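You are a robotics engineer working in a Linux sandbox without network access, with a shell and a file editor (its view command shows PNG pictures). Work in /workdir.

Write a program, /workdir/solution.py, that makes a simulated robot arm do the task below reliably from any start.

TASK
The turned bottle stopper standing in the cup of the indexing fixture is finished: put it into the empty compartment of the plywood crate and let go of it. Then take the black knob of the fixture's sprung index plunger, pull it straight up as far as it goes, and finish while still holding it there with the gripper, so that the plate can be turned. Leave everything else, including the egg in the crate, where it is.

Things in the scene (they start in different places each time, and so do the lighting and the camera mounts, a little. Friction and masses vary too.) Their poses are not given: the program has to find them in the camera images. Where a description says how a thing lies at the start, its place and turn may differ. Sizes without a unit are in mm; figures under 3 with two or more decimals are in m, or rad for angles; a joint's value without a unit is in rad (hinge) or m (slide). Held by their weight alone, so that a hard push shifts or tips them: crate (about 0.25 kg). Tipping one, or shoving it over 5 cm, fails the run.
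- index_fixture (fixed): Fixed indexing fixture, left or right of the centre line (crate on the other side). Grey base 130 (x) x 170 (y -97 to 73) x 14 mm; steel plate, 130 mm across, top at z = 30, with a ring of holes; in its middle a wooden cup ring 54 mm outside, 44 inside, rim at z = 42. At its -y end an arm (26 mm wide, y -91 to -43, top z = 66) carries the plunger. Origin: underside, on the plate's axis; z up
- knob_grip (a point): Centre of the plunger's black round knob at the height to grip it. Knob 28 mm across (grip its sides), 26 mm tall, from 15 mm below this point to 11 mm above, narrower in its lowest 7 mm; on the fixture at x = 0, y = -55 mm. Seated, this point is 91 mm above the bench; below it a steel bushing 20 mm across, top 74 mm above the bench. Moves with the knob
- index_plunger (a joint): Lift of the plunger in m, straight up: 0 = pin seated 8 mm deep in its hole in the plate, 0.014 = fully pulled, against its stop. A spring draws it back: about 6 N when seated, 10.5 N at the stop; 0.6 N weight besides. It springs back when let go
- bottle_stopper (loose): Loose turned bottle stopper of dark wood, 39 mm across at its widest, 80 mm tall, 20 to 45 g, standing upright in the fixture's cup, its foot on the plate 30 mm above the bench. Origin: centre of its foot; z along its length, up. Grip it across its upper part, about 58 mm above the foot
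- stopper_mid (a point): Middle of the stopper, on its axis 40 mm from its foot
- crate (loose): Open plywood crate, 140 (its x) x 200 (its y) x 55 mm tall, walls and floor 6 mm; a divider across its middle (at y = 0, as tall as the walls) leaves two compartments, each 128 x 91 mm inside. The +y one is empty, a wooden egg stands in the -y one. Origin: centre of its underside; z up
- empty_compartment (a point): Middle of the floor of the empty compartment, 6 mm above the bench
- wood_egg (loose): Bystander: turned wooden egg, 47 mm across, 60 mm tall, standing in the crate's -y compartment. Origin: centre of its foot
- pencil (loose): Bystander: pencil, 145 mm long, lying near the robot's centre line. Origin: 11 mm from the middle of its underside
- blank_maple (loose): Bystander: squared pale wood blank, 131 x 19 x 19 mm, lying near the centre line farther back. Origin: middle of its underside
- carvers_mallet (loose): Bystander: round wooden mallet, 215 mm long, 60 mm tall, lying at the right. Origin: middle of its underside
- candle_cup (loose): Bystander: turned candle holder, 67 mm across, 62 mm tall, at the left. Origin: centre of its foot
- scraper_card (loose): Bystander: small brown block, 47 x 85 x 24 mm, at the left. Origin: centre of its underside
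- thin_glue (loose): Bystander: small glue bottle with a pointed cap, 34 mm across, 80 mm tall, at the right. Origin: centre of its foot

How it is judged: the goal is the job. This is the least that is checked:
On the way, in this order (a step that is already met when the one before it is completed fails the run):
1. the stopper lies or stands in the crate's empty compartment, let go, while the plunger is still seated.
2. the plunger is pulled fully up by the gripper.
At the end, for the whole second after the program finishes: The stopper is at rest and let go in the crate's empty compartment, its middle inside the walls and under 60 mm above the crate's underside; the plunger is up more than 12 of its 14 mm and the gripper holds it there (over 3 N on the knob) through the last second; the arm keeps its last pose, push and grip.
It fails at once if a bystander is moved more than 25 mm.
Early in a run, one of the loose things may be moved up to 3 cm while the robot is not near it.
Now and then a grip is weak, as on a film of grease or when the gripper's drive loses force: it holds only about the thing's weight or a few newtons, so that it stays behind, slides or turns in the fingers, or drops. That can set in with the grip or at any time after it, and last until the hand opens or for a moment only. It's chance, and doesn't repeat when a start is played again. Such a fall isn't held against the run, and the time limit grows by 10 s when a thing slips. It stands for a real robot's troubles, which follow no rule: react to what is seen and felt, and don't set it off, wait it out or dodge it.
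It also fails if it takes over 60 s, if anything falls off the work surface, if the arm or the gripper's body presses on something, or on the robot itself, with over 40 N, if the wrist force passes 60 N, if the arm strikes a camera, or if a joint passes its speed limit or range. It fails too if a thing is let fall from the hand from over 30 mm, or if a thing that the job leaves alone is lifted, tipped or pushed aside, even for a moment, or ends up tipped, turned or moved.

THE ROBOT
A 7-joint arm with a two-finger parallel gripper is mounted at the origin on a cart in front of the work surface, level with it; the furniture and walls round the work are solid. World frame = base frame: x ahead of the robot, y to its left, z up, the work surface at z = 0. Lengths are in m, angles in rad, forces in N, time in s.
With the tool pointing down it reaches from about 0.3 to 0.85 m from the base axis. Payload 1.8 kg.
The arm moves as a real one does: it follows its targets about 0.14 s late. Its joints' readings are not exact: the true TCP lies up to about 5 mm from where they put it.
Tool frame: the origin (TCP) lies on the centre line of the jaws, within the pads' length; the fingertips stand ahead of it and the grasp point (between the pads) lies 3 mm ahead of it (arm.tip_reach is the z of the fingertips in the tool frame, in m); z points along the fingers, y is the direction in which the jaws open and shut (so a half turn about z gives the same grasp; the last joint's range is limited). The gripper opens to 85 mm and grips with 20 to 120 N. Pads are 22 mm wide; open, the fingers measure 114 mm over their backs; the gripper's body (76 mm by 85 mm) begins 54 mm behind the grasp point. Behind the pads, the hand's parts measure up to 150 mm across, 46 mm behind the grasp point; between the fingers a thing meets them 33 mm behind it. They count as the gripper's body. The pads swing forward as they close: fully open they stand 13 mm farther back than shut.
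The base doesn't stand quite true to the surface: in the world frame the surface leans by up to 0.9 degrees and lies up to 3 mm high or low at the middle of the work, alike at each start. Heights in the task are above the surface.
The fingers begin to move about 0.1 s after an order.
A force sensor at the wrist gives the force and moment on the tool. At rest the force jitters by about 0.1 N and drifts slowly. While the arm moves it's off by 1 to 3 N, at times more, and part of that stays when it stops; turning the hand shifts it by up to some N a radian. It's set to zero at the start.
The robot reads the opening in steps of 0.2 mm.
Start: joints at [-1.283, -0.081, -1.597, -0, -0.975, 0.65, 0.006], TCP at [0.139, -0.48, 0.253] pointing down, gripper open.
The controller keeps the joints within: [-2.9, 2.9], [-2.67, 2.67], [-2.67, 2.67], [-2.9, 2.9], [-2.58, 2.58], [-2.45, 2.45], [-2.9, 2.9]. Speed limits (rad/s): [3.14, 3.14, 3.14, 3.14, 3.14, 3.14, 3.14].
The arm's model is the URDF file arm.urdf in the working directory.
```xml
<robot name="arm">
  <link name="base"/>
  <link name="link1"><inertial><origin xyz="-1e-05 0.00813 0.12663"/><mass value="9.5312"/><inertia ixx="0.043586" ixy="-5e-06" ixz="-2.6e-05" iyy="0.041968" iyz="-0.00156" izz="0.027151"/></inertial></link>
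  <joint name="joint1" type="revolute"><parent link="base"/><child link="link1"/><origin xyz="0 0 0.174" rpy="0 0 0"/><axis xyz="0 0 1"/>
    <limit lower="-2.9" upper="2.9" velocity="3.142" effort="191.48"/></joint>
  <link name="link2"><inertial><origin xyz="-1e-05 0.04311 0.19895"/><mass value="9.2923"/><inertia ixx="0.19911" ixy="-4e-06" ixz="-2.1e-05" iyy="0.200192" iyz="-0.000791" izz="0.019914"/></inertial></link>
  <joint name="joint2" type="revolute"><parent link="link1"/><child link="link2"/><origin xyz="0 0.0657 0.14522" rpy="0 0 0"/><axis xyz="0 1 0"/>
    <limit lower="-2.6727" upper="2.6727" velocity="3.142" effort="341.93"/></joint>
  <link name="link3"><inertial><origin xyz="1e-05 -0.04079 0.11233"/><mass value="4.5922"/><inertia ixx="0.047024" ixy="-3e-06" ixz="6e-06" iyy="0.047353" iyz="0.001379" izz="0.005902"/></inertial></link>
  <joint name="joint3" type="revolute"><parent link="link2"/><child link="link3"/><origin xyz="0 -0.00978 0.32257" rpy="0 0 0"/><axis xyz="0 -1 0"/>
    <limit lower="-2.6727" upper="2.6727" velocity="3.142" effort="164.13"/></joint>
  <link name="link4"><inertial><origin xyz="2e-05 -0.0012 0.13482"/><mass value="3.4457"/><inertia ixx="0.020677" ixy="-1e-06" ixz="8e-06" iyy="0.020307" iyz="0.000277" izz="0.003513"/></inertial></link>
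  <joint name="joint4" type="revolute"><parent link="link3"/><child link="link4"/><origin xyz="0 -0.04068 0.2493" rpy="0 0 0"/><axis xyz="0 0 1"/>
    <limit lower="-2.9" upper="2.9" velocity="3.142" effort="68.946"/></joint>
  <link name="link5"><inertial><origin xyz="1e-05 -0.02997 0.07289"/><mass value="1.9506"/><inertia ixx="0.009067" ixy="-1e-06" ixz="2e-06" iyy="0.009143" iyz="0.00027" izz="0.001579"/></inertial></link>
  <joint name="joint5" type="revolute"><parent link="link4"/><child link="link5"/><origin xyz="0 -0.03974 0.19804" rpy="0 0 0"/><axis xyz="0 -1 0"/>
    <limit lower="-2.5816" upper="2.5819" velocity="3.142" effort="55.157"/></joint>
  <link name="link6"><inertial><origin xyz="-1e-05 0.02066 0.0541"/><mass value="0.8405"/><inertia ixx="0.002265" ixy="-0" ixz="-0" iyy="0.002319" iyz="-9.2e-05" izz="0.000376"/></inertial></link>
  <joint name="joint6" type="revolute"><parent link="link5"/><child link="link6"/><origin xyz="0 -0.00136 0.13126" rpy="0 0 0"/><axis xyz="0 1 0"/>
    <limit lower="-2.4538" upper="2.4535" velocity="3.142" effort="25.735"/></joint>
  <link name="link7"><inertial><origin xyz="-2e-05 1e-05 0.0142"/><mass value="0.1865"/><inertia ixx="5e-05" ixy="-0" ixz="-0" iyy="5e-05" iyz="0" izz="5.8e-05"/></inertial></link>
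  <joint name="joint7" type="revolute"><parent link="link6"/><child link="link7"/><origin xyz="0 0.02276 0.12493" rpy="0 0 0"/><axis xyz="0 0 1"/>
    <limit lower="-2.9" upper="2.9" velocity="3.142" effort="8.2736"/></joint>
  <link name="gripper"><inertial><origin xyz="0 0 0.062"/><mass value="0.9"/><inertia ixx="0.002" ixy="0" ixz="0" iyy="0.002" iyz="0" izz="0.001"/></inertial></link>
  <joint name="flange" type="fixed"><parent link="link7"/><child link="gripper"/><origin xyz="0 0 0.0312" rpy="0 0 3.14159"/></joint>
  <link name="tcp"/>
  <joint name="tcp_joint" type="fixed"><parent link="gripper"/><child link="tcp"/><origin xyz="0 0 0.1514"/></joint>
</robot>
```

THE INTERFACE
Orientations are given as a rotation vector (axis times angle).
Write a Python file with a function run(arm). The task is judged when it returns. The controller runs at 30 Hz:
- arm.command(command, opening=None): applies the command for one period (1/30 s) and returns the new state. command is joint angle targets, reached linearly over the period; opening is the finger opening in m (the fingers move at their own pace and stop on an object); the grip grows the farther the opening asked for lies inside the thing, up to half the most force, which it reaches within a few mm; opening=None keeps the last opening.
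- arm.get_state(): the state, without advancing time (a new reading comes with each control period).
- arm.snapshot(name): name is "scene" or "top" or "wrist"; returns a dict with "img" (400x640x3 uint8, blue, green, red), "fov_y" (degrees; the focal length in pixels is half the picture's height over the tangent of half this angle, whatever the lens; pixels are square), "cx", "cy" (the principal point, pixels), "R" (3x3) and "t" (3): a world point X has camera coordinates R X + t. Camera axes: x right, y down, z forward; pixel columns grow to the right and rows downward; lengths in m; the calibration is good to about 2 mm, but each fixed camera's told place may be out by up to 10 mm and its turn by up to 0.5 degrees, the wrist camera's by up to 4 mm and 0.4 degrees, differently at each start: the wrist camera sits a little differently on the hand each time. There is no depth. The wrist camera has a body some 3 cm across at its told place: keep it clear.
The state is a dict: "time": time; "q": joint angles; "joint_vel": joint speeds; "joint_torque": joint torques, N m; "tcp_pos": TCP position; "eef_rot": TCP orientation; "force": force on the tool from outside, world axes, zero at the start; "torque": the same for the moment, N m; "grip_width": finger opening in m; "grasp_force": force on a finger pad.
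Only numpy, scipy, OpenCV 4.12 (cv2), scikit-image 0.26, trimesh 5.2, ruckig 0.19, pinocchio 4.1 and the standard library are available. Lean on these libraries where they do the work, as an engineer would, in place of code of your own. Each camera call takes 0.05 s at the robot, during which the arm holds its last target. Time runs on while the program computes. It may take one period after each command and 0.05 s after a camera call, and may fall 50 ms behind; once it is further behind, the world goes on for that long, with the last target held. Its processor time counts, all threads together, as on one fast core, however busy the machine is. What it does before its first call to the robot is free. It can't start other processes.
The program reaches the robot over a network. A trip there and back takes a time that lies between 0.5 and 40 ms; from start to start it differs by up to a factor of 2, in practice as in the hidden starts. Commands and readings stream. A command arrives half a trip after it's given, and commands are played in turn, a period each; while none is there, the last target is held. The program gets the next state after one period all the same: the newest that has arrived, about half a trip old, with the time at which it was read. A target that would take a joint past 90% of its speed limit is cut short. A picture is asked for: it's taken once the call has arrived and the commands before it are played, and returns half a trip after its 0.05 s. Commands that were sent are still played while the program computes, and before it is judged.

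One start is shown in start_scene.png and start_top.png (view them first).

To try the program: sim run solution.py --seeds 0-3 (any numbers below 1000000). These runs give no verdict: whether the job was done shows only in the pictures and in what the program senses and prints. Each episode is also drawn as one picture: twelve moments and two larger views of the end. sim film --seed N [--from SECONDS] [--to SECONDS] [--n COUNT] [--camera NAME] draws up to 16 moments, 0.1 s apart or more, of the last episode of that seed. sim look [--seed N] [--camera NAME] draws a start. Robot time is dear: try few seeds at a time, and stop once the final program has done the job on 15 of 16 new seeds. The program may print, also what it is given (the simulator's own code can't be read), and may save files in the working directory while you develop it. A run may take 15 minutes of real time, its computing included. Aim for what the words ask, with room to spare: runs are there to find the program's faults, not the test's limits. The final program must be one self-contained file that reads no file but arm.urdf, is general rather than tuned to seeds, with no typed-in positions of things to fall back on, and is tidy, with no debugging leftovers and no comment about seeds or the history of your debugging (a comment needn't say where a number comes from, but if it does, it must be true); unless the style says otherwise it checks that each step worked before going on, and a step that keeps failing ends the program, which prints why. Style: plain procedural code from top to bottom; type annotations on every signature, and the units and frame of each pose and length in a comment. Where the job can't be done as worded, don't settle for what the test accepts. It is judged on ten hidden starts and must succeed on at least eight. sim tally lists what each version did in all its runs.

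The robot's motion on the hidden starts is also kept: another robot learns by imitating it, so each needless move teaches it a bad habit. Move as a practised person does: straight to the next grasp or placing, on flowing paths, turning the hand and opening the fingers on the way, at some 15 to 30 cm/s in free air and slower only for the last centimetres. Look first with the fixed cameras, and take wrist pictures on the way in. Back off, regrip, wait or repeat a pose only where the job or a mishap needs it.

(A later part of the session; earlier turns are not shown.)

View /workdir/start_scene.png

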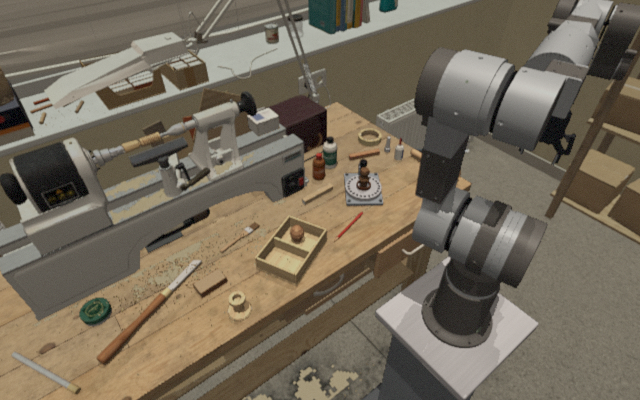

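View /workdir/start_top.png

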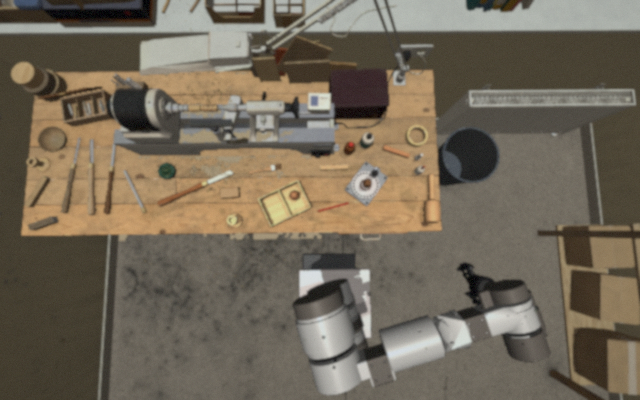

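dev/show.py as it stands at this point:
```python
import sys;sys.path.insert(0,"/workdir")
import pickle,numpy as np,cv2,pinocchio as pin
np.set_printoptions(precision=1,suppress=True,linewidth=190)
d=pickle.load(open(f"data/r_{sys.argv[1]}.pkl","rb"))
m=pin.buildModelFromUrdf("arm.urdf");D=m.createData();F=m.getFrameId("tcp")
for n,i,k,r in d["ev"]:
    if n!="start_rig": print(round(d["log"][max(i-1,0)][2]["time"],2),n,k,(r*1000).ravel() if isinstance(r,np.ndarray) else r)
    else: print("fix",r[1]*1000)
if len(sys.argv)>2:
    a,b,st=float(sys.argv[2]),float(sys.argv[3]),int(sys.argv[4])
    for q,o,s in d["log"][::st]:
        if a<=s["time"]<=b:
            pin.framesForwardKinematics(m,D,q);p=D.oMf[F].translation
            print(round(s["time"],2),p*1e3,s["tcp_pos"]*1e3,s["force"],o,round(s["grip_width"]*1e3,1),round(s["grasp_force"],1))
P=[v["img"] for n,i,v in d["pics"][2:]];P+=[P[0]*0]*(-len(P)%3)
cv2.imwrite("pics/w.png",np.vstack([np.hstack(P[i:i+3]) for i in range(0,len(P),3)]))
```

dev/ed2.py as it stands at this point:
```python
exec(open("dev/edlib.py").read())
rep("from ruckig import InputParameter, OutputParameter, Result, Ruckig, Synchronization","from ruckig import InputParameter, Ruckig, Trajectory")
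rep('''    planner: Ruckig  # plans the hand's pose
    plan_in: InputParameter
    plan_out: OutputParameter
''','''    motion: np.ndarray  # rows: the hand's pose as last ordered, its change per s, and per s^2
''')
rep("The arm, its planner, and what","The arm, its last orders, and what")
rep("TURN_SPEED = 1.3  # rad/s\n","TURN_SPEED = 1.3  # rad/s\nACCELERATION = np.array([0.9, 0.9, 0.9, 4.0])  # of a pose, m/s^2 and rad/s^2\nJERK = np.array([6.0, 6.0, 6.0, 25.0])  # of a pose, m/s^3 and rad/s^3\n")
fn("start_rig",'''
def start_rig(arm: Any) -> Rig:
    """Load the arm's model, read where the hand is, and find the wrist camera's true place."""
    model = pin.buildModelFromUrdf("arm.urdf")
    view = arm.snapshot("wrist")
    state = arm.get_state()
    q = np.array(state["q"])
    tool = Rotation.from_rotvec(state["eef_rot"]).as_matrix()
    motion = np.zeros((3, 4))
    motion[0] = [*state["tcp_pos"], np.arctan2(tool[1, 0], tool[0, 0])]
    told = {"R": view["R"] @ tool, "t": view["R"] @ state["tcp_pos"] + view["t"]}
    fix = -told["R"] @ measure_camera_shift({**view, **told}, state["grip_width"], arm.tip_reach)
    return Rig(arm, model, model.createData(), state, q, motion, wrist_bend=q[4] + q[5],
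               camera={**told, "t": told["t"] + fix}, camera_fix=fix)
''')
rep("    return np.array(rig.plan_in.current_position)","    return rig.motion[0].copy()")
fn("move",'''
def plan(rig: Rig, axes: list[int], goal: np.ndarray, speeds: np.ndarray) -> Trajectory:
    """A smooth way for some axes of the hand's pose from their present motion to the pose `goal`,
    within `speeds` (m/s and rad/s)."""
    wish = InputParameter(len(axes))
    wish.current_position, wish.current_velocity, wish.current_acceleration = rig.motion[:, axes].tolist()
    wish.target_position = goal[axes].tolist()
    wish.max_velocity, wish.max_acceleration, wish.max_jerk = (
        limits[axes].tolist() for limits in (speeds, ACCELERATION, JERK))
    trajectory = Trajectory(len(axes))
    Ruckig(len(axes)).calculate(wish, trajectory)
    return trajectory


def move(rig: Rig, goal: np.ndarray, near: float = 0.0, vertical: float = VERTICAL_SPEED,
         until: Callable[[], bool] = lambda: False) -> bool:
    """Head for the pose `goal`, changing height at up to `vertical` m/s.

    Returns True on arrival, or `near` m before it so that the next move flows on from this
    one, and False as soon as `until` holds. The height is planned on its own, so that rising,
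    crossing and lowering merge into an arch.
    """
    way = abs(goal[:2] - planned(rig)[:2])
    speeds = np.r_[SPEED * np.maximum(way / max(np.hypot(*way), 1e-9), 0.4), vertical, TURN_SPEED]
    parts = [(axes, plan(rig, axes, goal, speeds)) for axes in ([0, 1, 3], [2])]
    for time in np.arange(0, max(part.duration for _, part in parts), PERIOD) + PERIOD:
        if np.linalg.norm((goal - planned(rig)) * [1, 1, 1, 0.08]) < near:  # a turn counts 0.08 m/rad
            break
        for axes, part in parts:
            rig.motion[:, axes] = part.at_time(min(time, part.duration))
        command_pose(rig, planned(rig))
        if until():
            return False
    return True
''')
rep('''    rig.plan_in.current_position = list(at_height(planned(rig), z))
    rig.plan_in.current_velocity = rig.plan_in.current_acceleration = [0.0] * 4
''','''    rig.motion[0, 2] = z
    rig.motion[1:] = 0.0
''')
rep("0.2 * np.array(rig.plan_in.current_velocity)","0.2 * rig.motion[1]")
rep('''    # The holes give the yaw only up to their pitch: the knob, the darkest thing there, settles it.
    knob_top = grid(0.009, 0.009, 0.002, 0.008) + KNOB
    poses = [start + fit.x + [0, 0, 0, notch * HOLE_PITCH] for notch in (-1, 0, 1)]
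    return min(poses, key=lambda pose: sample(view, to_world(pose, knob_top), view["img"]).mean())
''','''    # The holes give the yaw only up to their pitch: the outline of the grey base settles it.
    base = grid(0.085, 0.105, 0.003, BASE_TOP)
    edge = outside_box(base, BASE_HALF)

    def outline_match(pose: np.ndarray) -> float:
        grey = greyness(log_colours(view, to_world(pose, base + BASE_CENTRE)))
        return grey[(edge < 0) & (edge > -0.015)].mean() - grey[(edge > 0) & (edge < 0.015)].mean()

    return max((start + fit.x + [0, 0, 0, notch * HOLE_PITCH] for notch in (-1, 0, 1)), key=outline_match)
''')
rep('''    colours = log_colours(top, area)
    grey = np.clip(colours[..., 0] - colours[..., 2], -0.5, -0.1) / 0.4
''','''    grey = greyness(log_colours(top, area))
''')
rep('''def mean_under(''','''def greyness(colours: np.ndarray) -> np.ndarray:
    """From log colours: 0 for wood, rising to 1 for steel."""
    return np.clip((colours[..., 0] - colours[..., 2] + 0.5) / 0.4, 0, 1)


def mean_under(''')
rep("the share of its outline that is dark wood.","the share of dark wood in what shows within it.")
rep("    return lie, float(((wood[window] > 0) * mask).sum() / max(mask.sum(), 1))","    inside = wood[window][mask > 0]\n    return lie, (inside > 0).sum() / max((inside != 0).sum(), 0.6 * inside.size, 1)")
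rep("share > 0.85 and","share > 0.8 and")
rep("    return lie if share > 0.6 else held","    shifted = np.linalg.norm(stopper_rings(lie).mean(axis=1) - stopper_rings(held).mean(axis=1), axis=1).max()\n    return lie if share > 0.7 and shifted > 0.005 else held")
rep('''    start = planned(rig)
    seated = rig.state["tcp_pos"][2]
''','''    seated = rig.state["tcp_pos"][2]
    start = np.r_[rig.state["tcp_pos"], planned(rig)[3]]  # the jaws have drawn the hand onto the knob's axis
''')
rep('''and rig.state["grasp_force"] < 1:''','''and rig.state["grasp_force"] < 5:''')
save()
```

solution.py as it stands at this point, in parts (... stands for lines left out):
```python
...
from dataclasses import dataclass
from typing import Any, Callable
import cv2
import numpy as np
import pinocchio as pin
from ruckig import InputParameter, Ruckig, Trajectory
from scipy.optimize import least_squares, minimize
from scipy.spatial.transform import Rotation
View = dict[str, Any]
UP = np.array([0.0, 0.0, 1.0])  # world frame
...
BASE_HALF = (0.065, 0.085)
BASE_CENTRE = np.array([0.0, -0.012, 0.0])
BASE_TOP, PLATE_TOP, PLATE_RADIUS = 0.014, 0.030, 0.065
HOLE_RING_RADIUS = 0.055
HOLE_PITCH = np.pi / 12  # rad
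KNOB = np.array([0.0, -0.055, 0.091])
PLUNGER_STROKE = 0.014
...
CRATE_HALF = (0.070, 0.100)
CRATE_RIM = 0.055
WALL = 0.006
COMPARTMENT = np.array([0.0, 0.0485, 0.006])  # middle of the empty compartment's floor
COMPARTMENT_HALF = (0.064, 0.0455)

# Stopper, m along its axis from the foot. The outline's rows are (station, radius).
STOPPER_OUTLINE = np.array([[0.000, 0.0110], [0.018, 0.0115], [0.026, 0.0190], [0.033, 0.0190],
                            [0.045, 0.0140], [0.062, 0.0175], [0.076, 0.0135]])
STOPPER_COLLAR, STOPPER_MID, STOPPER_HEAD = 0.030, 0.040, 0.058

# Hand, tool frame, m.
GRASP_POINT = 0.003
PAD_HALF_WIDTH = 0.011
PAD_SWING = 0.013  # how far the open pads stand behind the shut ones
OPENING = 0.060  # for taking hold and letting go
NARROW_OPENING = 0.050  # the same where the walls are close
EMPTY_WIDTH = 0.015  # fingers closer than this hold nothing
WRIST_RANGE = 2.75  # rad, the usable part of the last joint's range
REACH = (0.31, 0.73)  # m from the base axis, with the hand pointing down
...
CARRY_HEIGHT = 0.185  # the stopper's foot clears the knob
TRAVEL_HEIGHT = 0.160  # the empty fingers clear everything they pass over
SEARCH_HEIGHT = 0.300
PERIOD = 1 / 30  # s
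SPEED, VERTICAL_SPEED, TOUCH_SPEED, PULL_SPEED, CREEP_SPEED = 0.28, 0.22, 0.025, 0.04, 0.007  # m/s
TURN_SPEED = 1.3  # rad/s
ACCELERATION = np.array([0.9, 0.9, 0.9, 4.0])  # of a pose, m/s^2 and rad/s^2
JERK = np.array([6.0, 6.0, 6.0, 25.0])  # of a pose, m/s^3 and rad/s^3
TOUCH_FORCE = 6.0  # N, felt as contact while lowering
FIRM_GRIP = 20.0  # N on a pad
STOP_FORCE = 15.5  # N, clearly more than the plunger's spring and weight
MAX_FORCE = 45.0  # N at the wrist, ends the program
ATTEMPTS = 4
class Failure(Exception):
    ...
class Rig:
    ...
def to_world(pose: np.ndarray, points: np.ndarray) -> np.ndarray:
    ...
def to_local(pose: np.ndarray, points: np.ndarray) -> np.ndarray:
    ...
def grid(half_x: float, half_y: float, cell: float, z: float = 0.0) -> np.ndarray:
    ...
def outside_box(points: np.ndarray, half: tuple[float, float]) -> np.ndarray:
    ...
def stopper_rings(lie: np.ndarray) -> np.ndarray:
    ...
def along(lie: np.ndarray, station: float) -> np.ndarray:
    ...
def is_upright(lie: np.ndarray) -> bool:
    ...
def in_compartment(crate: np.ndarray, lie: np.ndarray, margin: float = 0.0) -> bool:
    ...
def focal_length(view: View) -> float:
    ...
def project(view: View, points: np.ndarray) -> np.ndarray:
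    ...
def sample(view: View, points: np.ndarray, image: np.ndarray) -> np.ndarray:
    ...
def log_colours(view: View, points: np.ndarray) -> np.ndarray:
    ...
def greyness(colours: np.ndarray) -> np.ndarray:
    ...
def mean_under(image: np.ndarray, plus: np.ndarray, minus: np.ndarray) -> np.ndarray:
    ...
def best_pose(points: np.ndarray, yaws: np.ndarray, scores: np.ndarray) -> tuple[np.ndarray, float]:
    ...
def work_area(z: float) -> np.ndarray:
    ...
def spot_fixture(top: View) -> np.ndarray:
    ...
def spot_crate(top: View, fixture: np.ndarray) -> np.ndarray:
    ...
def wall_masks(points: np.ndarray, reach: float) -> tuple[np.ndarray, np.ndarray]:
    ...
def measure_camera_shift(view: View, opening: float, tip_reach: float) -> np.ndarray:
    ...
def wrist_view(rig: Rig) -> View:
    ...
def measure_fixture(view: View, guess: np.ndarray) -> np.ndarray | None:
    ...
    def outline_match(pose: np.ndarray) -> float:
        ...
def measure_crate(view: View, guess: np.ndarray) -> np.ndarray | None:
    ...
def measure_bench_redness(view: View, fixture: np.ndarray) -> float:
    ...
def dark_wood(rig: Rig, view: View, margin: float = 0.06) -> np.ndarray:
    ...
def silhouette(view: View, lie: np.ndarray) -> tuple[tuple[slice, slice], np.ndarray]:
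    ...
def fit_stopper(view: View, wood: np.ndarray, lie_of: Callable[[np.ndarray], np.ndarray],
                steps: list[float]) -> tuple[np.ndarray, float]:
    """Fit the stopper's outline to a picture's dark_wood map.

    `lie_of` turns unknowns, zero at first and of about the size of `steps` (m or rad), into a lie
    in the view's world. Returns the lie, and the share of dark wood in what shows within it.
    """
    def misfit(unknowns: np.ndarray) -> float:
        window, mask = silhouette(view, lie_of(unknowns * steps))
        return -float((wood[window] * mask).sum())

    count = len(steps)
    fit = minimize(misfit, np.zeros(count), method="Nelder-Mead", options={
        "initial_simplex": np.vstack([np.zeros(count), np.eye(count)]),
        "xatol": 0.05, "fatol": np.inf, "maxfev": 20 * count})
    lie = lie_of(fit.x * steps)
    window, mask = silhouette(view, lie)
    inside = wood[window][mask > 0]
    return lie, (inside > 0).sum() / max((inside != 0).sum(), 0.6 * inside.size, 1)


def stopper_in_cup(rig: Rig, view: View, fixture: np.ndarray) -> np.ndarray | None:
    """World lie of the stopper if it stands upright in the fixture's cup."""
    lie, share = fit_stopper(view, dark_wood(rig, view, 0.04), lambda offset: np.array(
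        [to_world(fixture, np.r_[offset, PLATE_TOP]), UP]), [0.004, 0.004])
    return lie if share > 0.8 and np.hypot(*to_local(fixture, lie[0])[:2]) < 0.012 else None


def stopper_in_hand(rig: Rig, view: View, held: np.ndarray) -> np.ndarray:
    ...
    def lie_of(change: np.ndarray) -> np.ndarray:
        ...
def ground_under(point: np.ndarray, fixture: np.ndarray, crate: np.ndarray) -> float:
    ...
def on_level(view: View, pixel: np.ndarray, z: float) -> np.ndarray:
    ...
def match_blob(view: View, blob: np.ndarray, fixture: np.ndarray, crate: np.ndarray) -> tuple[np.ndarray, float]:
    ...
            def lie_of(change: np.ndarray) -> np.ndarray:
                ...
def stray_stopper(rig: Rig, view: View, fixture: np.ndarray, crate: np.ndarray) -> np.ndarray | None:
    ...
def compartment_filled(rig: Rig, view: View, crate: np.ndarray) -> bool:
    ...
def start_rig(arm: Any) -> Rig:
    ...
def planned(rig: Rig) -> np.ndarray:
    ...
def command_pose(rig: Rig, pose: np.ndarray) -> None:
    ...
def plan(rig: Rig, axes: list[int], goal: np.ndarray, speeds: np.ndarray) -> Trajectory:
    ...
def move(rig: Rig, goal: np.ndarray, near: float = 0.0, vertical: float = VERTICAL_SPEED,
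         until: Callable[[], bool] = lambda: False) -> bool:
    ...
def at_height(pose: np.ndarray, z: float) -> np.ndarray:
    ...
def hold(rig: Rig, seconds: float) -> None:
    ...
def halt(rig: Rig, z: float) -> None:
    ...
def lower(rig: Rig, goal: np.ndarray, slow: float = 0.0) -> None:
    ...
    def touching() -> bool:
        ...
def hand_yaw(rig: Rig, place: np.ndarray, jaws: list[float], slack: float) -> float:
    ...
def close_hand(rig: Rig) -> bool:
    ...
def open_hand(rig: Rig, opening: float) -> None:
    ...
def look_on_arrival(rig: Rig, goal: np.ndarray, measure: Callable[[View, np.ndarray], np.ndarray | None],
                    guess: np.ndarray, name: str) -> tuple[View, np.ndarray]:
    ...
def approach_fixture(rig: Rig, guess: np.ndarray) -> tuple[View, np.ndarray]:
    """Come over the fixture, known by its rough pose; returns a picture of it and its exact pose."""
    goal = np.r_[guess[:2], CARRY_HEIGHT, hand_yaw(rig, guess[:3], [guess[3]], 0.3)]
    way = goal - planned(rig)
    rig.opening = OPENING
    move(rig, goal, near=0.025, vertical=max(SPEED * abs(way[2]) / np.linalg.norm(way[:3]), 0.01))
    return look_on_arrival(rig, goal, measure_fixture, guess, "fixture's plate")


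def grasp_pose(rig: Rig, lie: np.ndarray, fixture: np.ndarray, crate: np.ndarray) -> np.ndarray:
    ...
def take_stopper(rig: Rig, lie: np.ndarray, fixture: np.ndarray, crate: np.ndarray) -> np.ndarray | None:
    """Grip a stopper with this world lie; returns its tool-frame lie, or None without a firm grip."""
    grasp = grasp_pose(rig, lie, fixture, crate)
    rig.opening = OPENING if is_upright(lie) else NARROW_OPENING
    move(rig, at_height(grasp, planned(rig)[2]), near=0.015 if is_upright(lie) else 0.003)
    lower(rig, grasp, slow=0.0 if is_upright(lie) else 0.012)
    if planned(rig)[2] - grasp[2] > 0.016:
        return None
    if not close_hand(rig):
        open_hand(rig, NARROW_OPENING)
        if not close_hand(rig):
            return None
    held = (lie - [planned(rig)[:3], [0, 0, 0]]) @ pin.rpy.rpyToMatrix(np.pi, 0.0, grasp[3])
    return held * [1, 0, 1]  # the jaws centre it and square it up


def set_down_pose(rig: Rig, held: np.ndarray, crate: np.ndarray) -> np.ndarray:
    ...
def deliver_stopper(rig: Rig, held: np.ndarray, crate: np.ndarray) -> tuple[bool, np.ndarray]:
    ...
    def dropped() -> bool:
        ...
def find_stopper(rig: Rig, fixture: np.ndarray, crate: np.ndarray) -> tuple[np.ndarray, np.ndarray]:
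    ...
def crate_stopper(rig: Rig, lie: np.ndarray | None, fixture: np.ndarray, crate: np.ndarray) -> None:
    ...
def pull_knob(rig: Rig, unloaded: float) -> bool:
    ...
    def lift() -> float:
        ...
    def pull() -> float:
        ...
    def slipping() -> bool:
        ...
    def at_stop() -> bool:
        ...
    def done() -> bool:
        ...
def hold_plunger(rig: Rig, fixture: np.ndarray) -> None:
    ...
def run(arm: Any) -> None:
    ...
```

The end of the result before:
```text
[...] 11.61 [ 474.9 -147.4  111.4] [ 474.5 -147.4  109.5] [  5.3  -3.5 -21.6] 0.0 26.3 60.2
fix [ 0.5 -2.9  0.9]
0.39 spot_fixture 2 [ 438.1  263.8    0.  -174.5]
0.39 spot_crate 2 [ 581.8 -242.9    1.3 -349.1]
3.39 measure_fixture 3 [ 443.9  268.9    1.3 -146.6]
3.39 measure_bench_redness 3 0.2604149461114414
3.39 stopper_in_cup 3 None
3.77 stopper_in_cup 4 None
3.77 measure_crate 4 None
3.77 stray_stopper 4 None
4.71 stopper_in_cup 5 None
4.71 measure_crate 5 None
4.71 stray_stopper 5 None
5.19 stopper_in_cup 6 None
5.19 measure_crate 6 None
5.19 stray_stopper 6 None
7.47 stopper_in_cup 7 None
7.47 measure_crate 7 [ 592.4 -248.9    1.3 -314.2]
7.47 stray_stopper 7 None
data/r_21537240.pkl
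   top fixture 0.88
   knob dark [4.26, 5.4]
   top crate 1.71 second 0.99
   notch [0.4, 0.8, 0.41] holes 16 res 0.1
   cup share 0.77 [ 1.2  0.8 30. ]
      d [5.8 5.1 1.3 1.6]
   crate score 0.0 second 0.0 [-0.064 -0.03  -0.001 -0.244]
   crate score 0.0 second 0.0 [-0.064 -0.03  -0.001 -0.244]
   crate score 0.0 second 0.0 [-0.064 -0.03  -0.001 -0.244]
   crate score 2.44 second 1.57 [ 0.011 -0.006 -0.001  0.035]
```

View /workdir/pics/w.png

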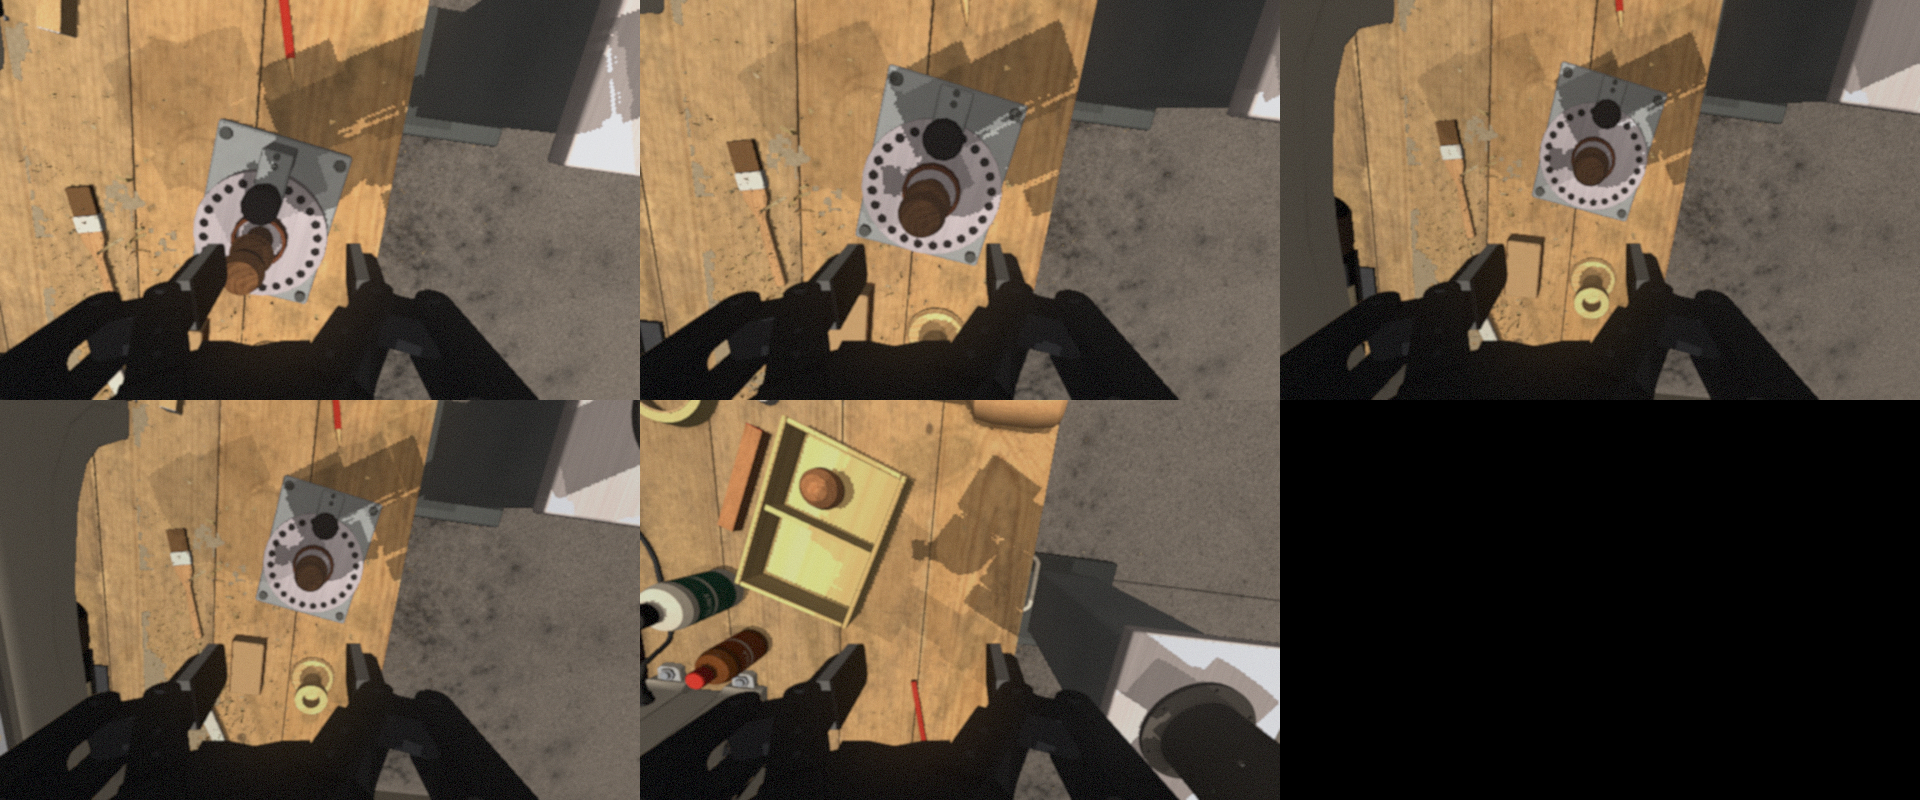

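```bash
cd /workdir; cat > dev/t4.py <<'E'
import sys;sys.path.insert(0,"/workdir")
import pickle,glob,types
from solution import *
import solution as S
rows=[]
for f in sorted(glob.glob("data/r_*.pkl")):
    d=pickle.load(open(f,"rb"));fix=d["ev"][0][3][1]
    V=lambda k:{**d["pics"][k-1][2],"t":d["pics"][k-1][2]["t"]+fix}
    fx=[e for e in d["ev"] if e[0]=="measure_fixture"][0][3];b=[e for e in d["ev"] if e[0]=="measure_bench_redness"][0][3]
    rig=types.SimpleNamespace(bench_redness=b);r=[]
    for k in(3,4):
        v=V(k);lie=np.array([fx[:3]+[0,0,.03],UP])
        if k==4 and "21537240" not in f: v={**v,**d["ev"][0][3][0]};lie=np.array([[0,0,.061],[0,0,-1.]])
        u,w=project(v,along(lie,.045));im=cv2.GaussianBlur(v["img"].astype(np.float32),(0,0),1.2)+1
        o=cv2.applyColorMap(np.clip((np.log(im[...,2]/im[...,1])-b+.1)/.5*255,0,255).astype(np.uint8),cv2.COLORMAP_TURBO);o[im[...,2]<35]=0
        win,m=silhouette(v,lie);M=np.zeros((400,640),np.uint8);M[win]=m
        for I in((255*(v["img"]/255)**.6).astype(np.uint8),o):
            I=I.copy();cv2.drawContours(I,cv2.findContours(M,0,1)[0],-1,(255,255,255),1)
            r.append(cv2.resize(cv2.getRectSubPix(I,(140,140),(u,w)),None,fx=1.7,fy=1.7))
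    rows.append(np.hstack(r))
cv2.imwrite("pics/w.png",np.vstack([np.hstack(rows[i:i+2]) for i in range(0,8,2)]))
E
python3 dev/t4.py
```

View /workdir/pics/w.png

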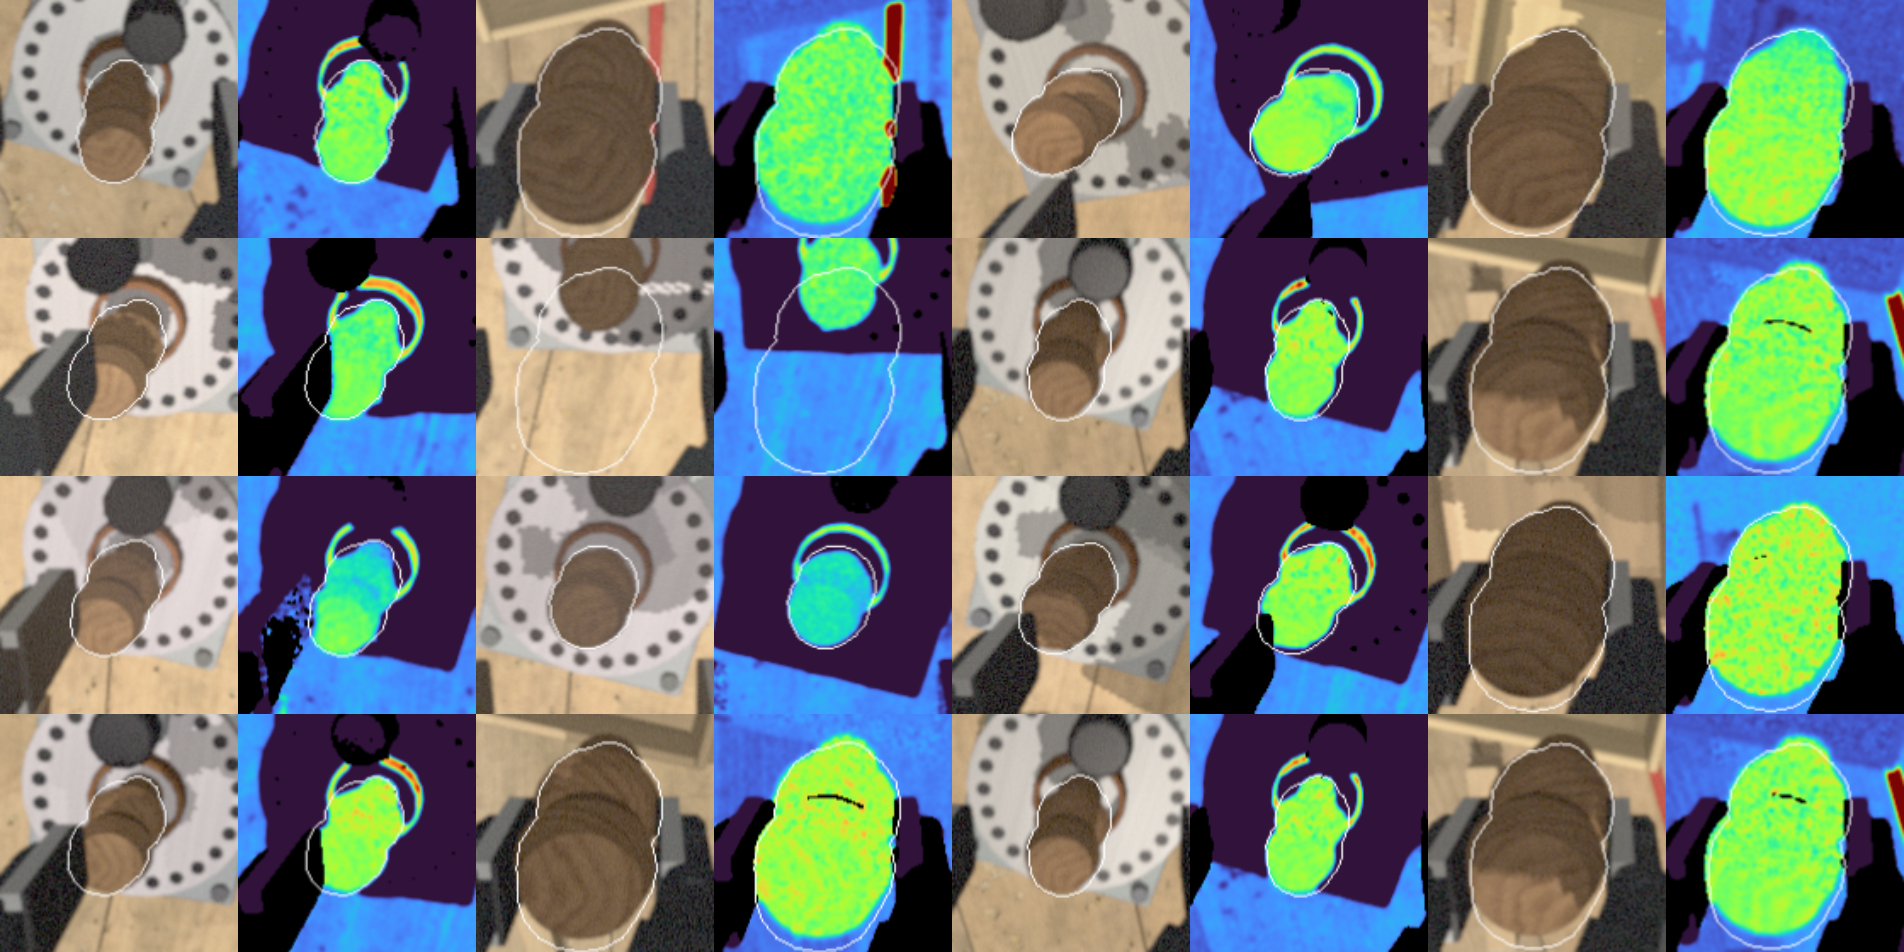

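```bash
cd /workdir; cat > dev/ed3.py <<'E'
exec(open("dev/edlib.py").read())
fn("measure_bench_redness",'''
def clear_colours(view: View) -> np.ndarray:
    """A wrist picture, smoothed, less the veil of glare that shows on the black hand."""
    image = cv2.GaussianBlur(view["img"].astype(np.float32), (0, 0), 1.2)
    veil = 0.8 * np.percentile(image[::8, ::8], 4, axis=(0, 1)).astype(np.float32)
    return np.maximum(image - veil, 1)


def measure_bench_redness(view: View, fixture: np.ndarray) -> float:
    """Log(red / green) of the bare bench round the fixture in this light."""
    patch = to_world(fixture, grid(0.14, 0.16, 0.004))
    blue, green, red = sample(view, patch, clear_colours(view)).reshape(-1, 3).T
    wood = (red > 1.7 * blue) & (red > 50)
    return float(np.median(np.log(red[wood] / green[wood])))
''')
fn("dark_wood",'''
def dark_wood(rig: Rig, view: View, margin: float = 0.07, softness: float = 0.03) -> np.ndarray:
    """Per pixel, +1 for wood whose redness is over the bench's by `margin`, give or take `softness`;
    -1 for paler things and for red paint; 0 for the black hand, which may hide either."""
    _, green, red = cv2.split(clear_colours(view))
    redness = np.log(red / green) - rig.bench_redness
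    return np.clip(np.minimum(redness - margin, 0.45 - redness) / softness, -1, 1) * (red > 26)
''')
rep("dark_wood(rig, view, 0.04)","dark_wood(rig, view, 0.0, 0.1)")
rep("""    rig.opening = OPENING
    move(rig, goal, near=0.025""","""    move(rig, goal, near=0.025""")
save()
E
python3 dev/ed3.py; cat > dev/t5.py <<'E'
import sys;sys.path.insert(0,"/workdir")
import pickle,glob,types
from solution import *
import solution as S
np.set_printoptions(precision=1,suppress=True)
items=[]
for f in sorted(glob.glob("data/p1_*.pkl")):
    d=pickle.load(open(f,"rb"))
    for k in(1,2,3,4):
        v=d["pics"][k];fx=measure_fixture(v,np.array([*d["fx"][:2],0,d["fx"][2]]));rig=types.SimpleNamespace(bench_redness=measure_bench_redness(v,fx))
        w=dark_wood(rig,v,0.04,.05)
        t=np.linspace(0,6.28,60);m=np.zeros((400,640),np.uint8)
        items.append((v,w,fx))
O=S.STOPPER_OUTLINE.copy()
def cost(x):
    S.STOPPER_OUTLINE=O+x.reshape(-1,2)*1e-3;S.STOPPER_OUTLINE[0,0]=0;c=0
    for v,w,fx in items:
        win,m=silhouette(v,np.array([fx[:3]+[0,0,.03],UP]));c-=((w[win]-0.1)*m).sum()
    return c+3*(x**2).sum()
r=minimize(cost,np.zeros(14),method="Nelder-Mead",options=dict(initial_simplex=np.vstack([np.zeros(14),-2*np.eye(14)]),maxfev=2500,adaptive=True));print(cost(0*r.x),cost(r.x));print(S.STOPPER_OUTLINE*1e3)
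E
python3 dev/t5.py
```

```text
-18560.703125 -20458.24382213845
[[ 0.  10.5]
 [18.4 11.7]
 [28.  15.7]
 [34.2 18. ]
 [45.8 12.2]
 [63.3 15.8]
 [75.1 13. ]]
```

```bash
cd /workdir; cat > dev/ed4.py <<'E'
exec(open("dev/edlib.py").read())
rep("""[[0.000, 0.0110], [0.018, 0.0115], [0.026, 0.0190], [0.033, 0.0190],
                            [0.045, 0.0140], [0.062, 0.0175], [0.076, 0.0135]]""","""[[0.000, 0.0105], [0.018, 0.0115], [0.028, 0.0160], [0.034, 0.0185],
                            [0.046, 0.0125], [0.063, 0.0165], [0.075, 0.0130]]""")
rep("STOPPER_HEAD = 0.030,","STOPPER_HEAD = 0.034,")
rep("share > 0.8 and","share > 0.75 and")
save()
E
python3 dev/ed4.py; python3 dev/t3.py | grep -E "cup|data"
cat > dev/mkfault.py <<'E'
import sys
name,cond,n=sys.argv[1:4]
open(f"dev/{name}.py","w").write(f'''exec(open("/workdir/dev/logged.py").read(), globals())
_r2=run
def run(arm):
    S=dict(n=0,p=None)
    def hook(w,q,o):
        if w.log and any(e[0]=="take_stopper" for e in w.ev):
            p=w.log[-1][2]["tcp_pos"];s=w.log[-1][2]
            if S["p"] is None: S["p"]=p
            d=np.hypot(*(p-S["p"])[:2]);h=p[2]-S["p"][2];grips=sum(e[0]=="close_hand" for e in w.ev)
            if (S["n"] or ({cond})) and S["n"]<{n}:
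                S["n"]+=1;return q,0.042
        return q,o
    _r2(arm,hook)
''')
E
python3 dev/mkfault.py fault_mid "d>0.11" 6; sim run dev/fault_mid.py --seeds 4,5
```

```text
data/r_21524990.pkl
data/r_21525038.pkl
data/r_21525068.pkl
data/r_21525730.pkl
data/r_21537240.pkl
data/r_21537969.pkl
data/r_21538024.pkl
data/r_21538404.pkl
seed 4: ran (21.6 s, 0.38 s of it while the program computed)
  peaks (forces smoothed over 0.04 s; joint_speed as a share of its limit): {'wrist_N': 19.24, 'joint_speed': 0.4}
  printed:
    the stopper slipped from the fingers; looking for it
    done: the stopper is in the crate and the plunger is held against its stop
    r_21553925.pkl pics 9 end F [  4.6   6.5 -18.5] 0.0263
seed 5: ran (19.77 s, 0.42 s of it while the program computed)
  peaks (forces smoothed over 0.04 s; joint_speed as a share of its limit): {'wrist_N': 19.33, 'joint_speed': 0.43}
  printed:
    the stopper slipped from the fingers; looking for it
    done: the stopper is in the crate and the plunger is held against its stop
    r_21554932.pkl pics 8 end F [  3.7  -7.7 -18.5] 0.0263
seed 4 drawn, picture: /workdir/pics/film_23_4.png
seed 5 drawn, picture: /workdir/pics/film_23_5.png
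2 run
```

```bash
cd /workdir; python3 dev/show.py 21554932; cp pics/w.png pics/w2.png; python3 dev/show.py 21553925; python3 -c "
import cv2,numpy as np
cv2.imwrite('pics/w.png',np.vstack([cv2.imread('pics/w.png'),cv2.imread('pics/w2.png')]))"; python3 dev/t3.py | tail -30
```

View /workdir/pics/w.png

```text
fix [ 1.5 -4.8 -1.5]
0.35 spot_fixture 2 [ 430.1 -268.2    0.  -174.5]
0.35 spot_crate 2 [515.3 106.4   0.7 -87.3]
1.75 measure_fixture 3 [ 437.4 -269.8    0.7 -196.7]
1.75 measure_bench_redness 3 0.27864575386047363
1.75 stopper_in_cup 3 [ 438.1 -269.5   30.7    0.     0.  1000. ]
2.72 lower 3 None
3.08 close_hand 3 True
3.08 take_stopper 3 [   -0.     0.    61.     0.     0. -1000.]
3.08 set_down_pose 3 [  519.5   154.7    67.7 -1460.6]
5.15 stopper_in_cup 4 None
5.15 measure_crate 4 [512.5 120.7   0.7 -87.3]
5.15 stray_stopper 4 [ 439.4  -86.4   19.2 -999.1  -41.4    0. ]
6.43 stopper_in_cup 5 None
6.43 measure_crate 5 None
6.43 stray_stopper 5 [ 439.3  -87.4   19.2 -998.7  -51.2    0. ]
9.23 lower 5 None
9.53 close_hand 5 True
9.53 take_stopper 5 [  34.    -0.    10.5 -999.6    0.     0. ]
9.53 set_down_pose 5 [521.5 172.7  35.7 666.1]
11.5 measure_crate 6 [510.3 118.9   0.7 -87.3]
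11.5 stopper_in_hand 6 [  34.2    0.     0.9 -986.8    0.   159.3]
11.5 set_down_pose 6 [518.8 170.4  34.  664.1]
13.01 lower 6 None
13.88 compartment_filled 7 True
15.94 measure_fixture 8 [ 435.8 -271.5   -0.8 -201.9]
16.75 lower 8 None
17.12 close_hand 8 True
18.45 pull_knob 8 True
fix [ 0.5 -2.9  0.9]
0.37 spot_fixture 2 [ 438.1  263.8    0.  -174.5]
0.37 spot_crate 2 [ 581.8 -242.9    1.5 -349.1]
3.37 measure_fixture 3 [ 443.9  268.9    1.5 -146. ]
3.37 measure_bench_redness 3 0.28592491149902344
3.37 stopper_in_cup 3 [ 444.8  270.1   31.5    0.     0.  1000. ]
4.38 lower 3 None
4.78 close_hand 3 True
4.78 take_stopper 3 [    0.     0.    61.     0.     0. -1000.]
4.78 set_down_pose 3 [  598.4  -197.4    68.5 -1718.6]
7.05 stopper_in_cup 4 None
7.05 measure_crate 4 [ 590.5 -248.2    1.5 -349.1]
7.05 stray_stopper 4 [ 390.4 -107.7   20.   919.9  392.1    0. ]
8.05 stopper_in_cup 5 None
8.05 measure_crate 5 [ 554.1 -237.1    1.5 -349.1]
8.05 stray_stopper 5 [ 376.3 -116.1   20.   959.6  281.4    0. ]
8.68 stopper_in_cup 6 None
8.68 measure_crate 6 [ 572.9 -244.     1.5 -349.1]
8.68 stray_stopper 6 [ 375.3 -115.4   20.   959.9  280.5    0. ]
11.39 lower 6 None
11.69 close_hand 6 True
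11.69 take_stopper 6 [  34.     0.    10.5 -999.4   -0.    -0. ]
11.69 set_down_pose 6 [  584.   -200.8    36.5 -2734.6]
13.36 measure_crate 7 [ 591.7 -250.8    1.5 -314.2]
13.36 stopper_in_hand 7 [  34.     0.    10.5 -999.4   -0.    -0. ]
13.36 set_down_pose 7 [  601.3  -207.2    36.5 -2705.4]
15.0 lower 7 None
15.87 compartment_filled 8 True
17.78 measure_fixture 9 [ 445.3  267.8    1.6 -145. ]
18.6 lower 9 None
18.97 close_hand 9 True
20.27 pull_knob 9 True
   knob dark [4.23, 5.29]
   top crate 1.35 second 0.85
   notch [0.39, 0.75, 0.31] holes 18 res 0.09
      d [-6.7  2.9  0.3  1.9]
   crate score 1.94 second 1.64 [ 0.001  0.006 -0.     0.   ]
   notch [0.35, 0.72, 0.38] holes 12 res 0.08
      d [-0.2 -0.5  1.2 -0.1]
data/r_21553925.pkl
   top fixture 0.88
   knob dark [4.26, 5.4]
   top crate 1.71 second 0.99
   notch [0.41, 0.84, 0.44] holes 18 res 0.11
      d [5.8 5.1 1.5 1.6]
   crate score 1.09 second 0.91 [ 0.009 -0.005 -0.002  0.   ]
   crate score 0.96 second 0.95 [-0.028  0.006 -0.002  0.   ]
   crate score 0.97 second 0.9 [-0.009 -0.001 -0.002  0.   ]
   crate score 2.04 second 1.56 [ 0.01  -0.008 -0.002  0.035]
   notch [0.38, 0.75, 0.38] holes 15 res 0.09
      d [ 1.4 -1.1  0.   0.1]
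data/r_21554932.pkl
   top fixture 0.88
   knob dark [4.22, 4.72]
   top crate 1.25 second 0.82
   notch [0.41, 0.83, 0.4] holes 20 res 0.13
      d [ 7.3 -1.6  0.7 -1.3]
   crate score 1.62 second 1.11 [-0.003  0.014 -0.001  0.   ]
   crate score 0.84 second 0.82 [-0.005 -0.032 -0.001  0.   ]
   crate score 2.32 second 1.75 [-0.005  0.012 -0.001  0.   ]
   notch [0.38, 0.8, 0.42] holes 22 res 0.11
      d [-1.6 -1.7 -1.5 -0.3]
```

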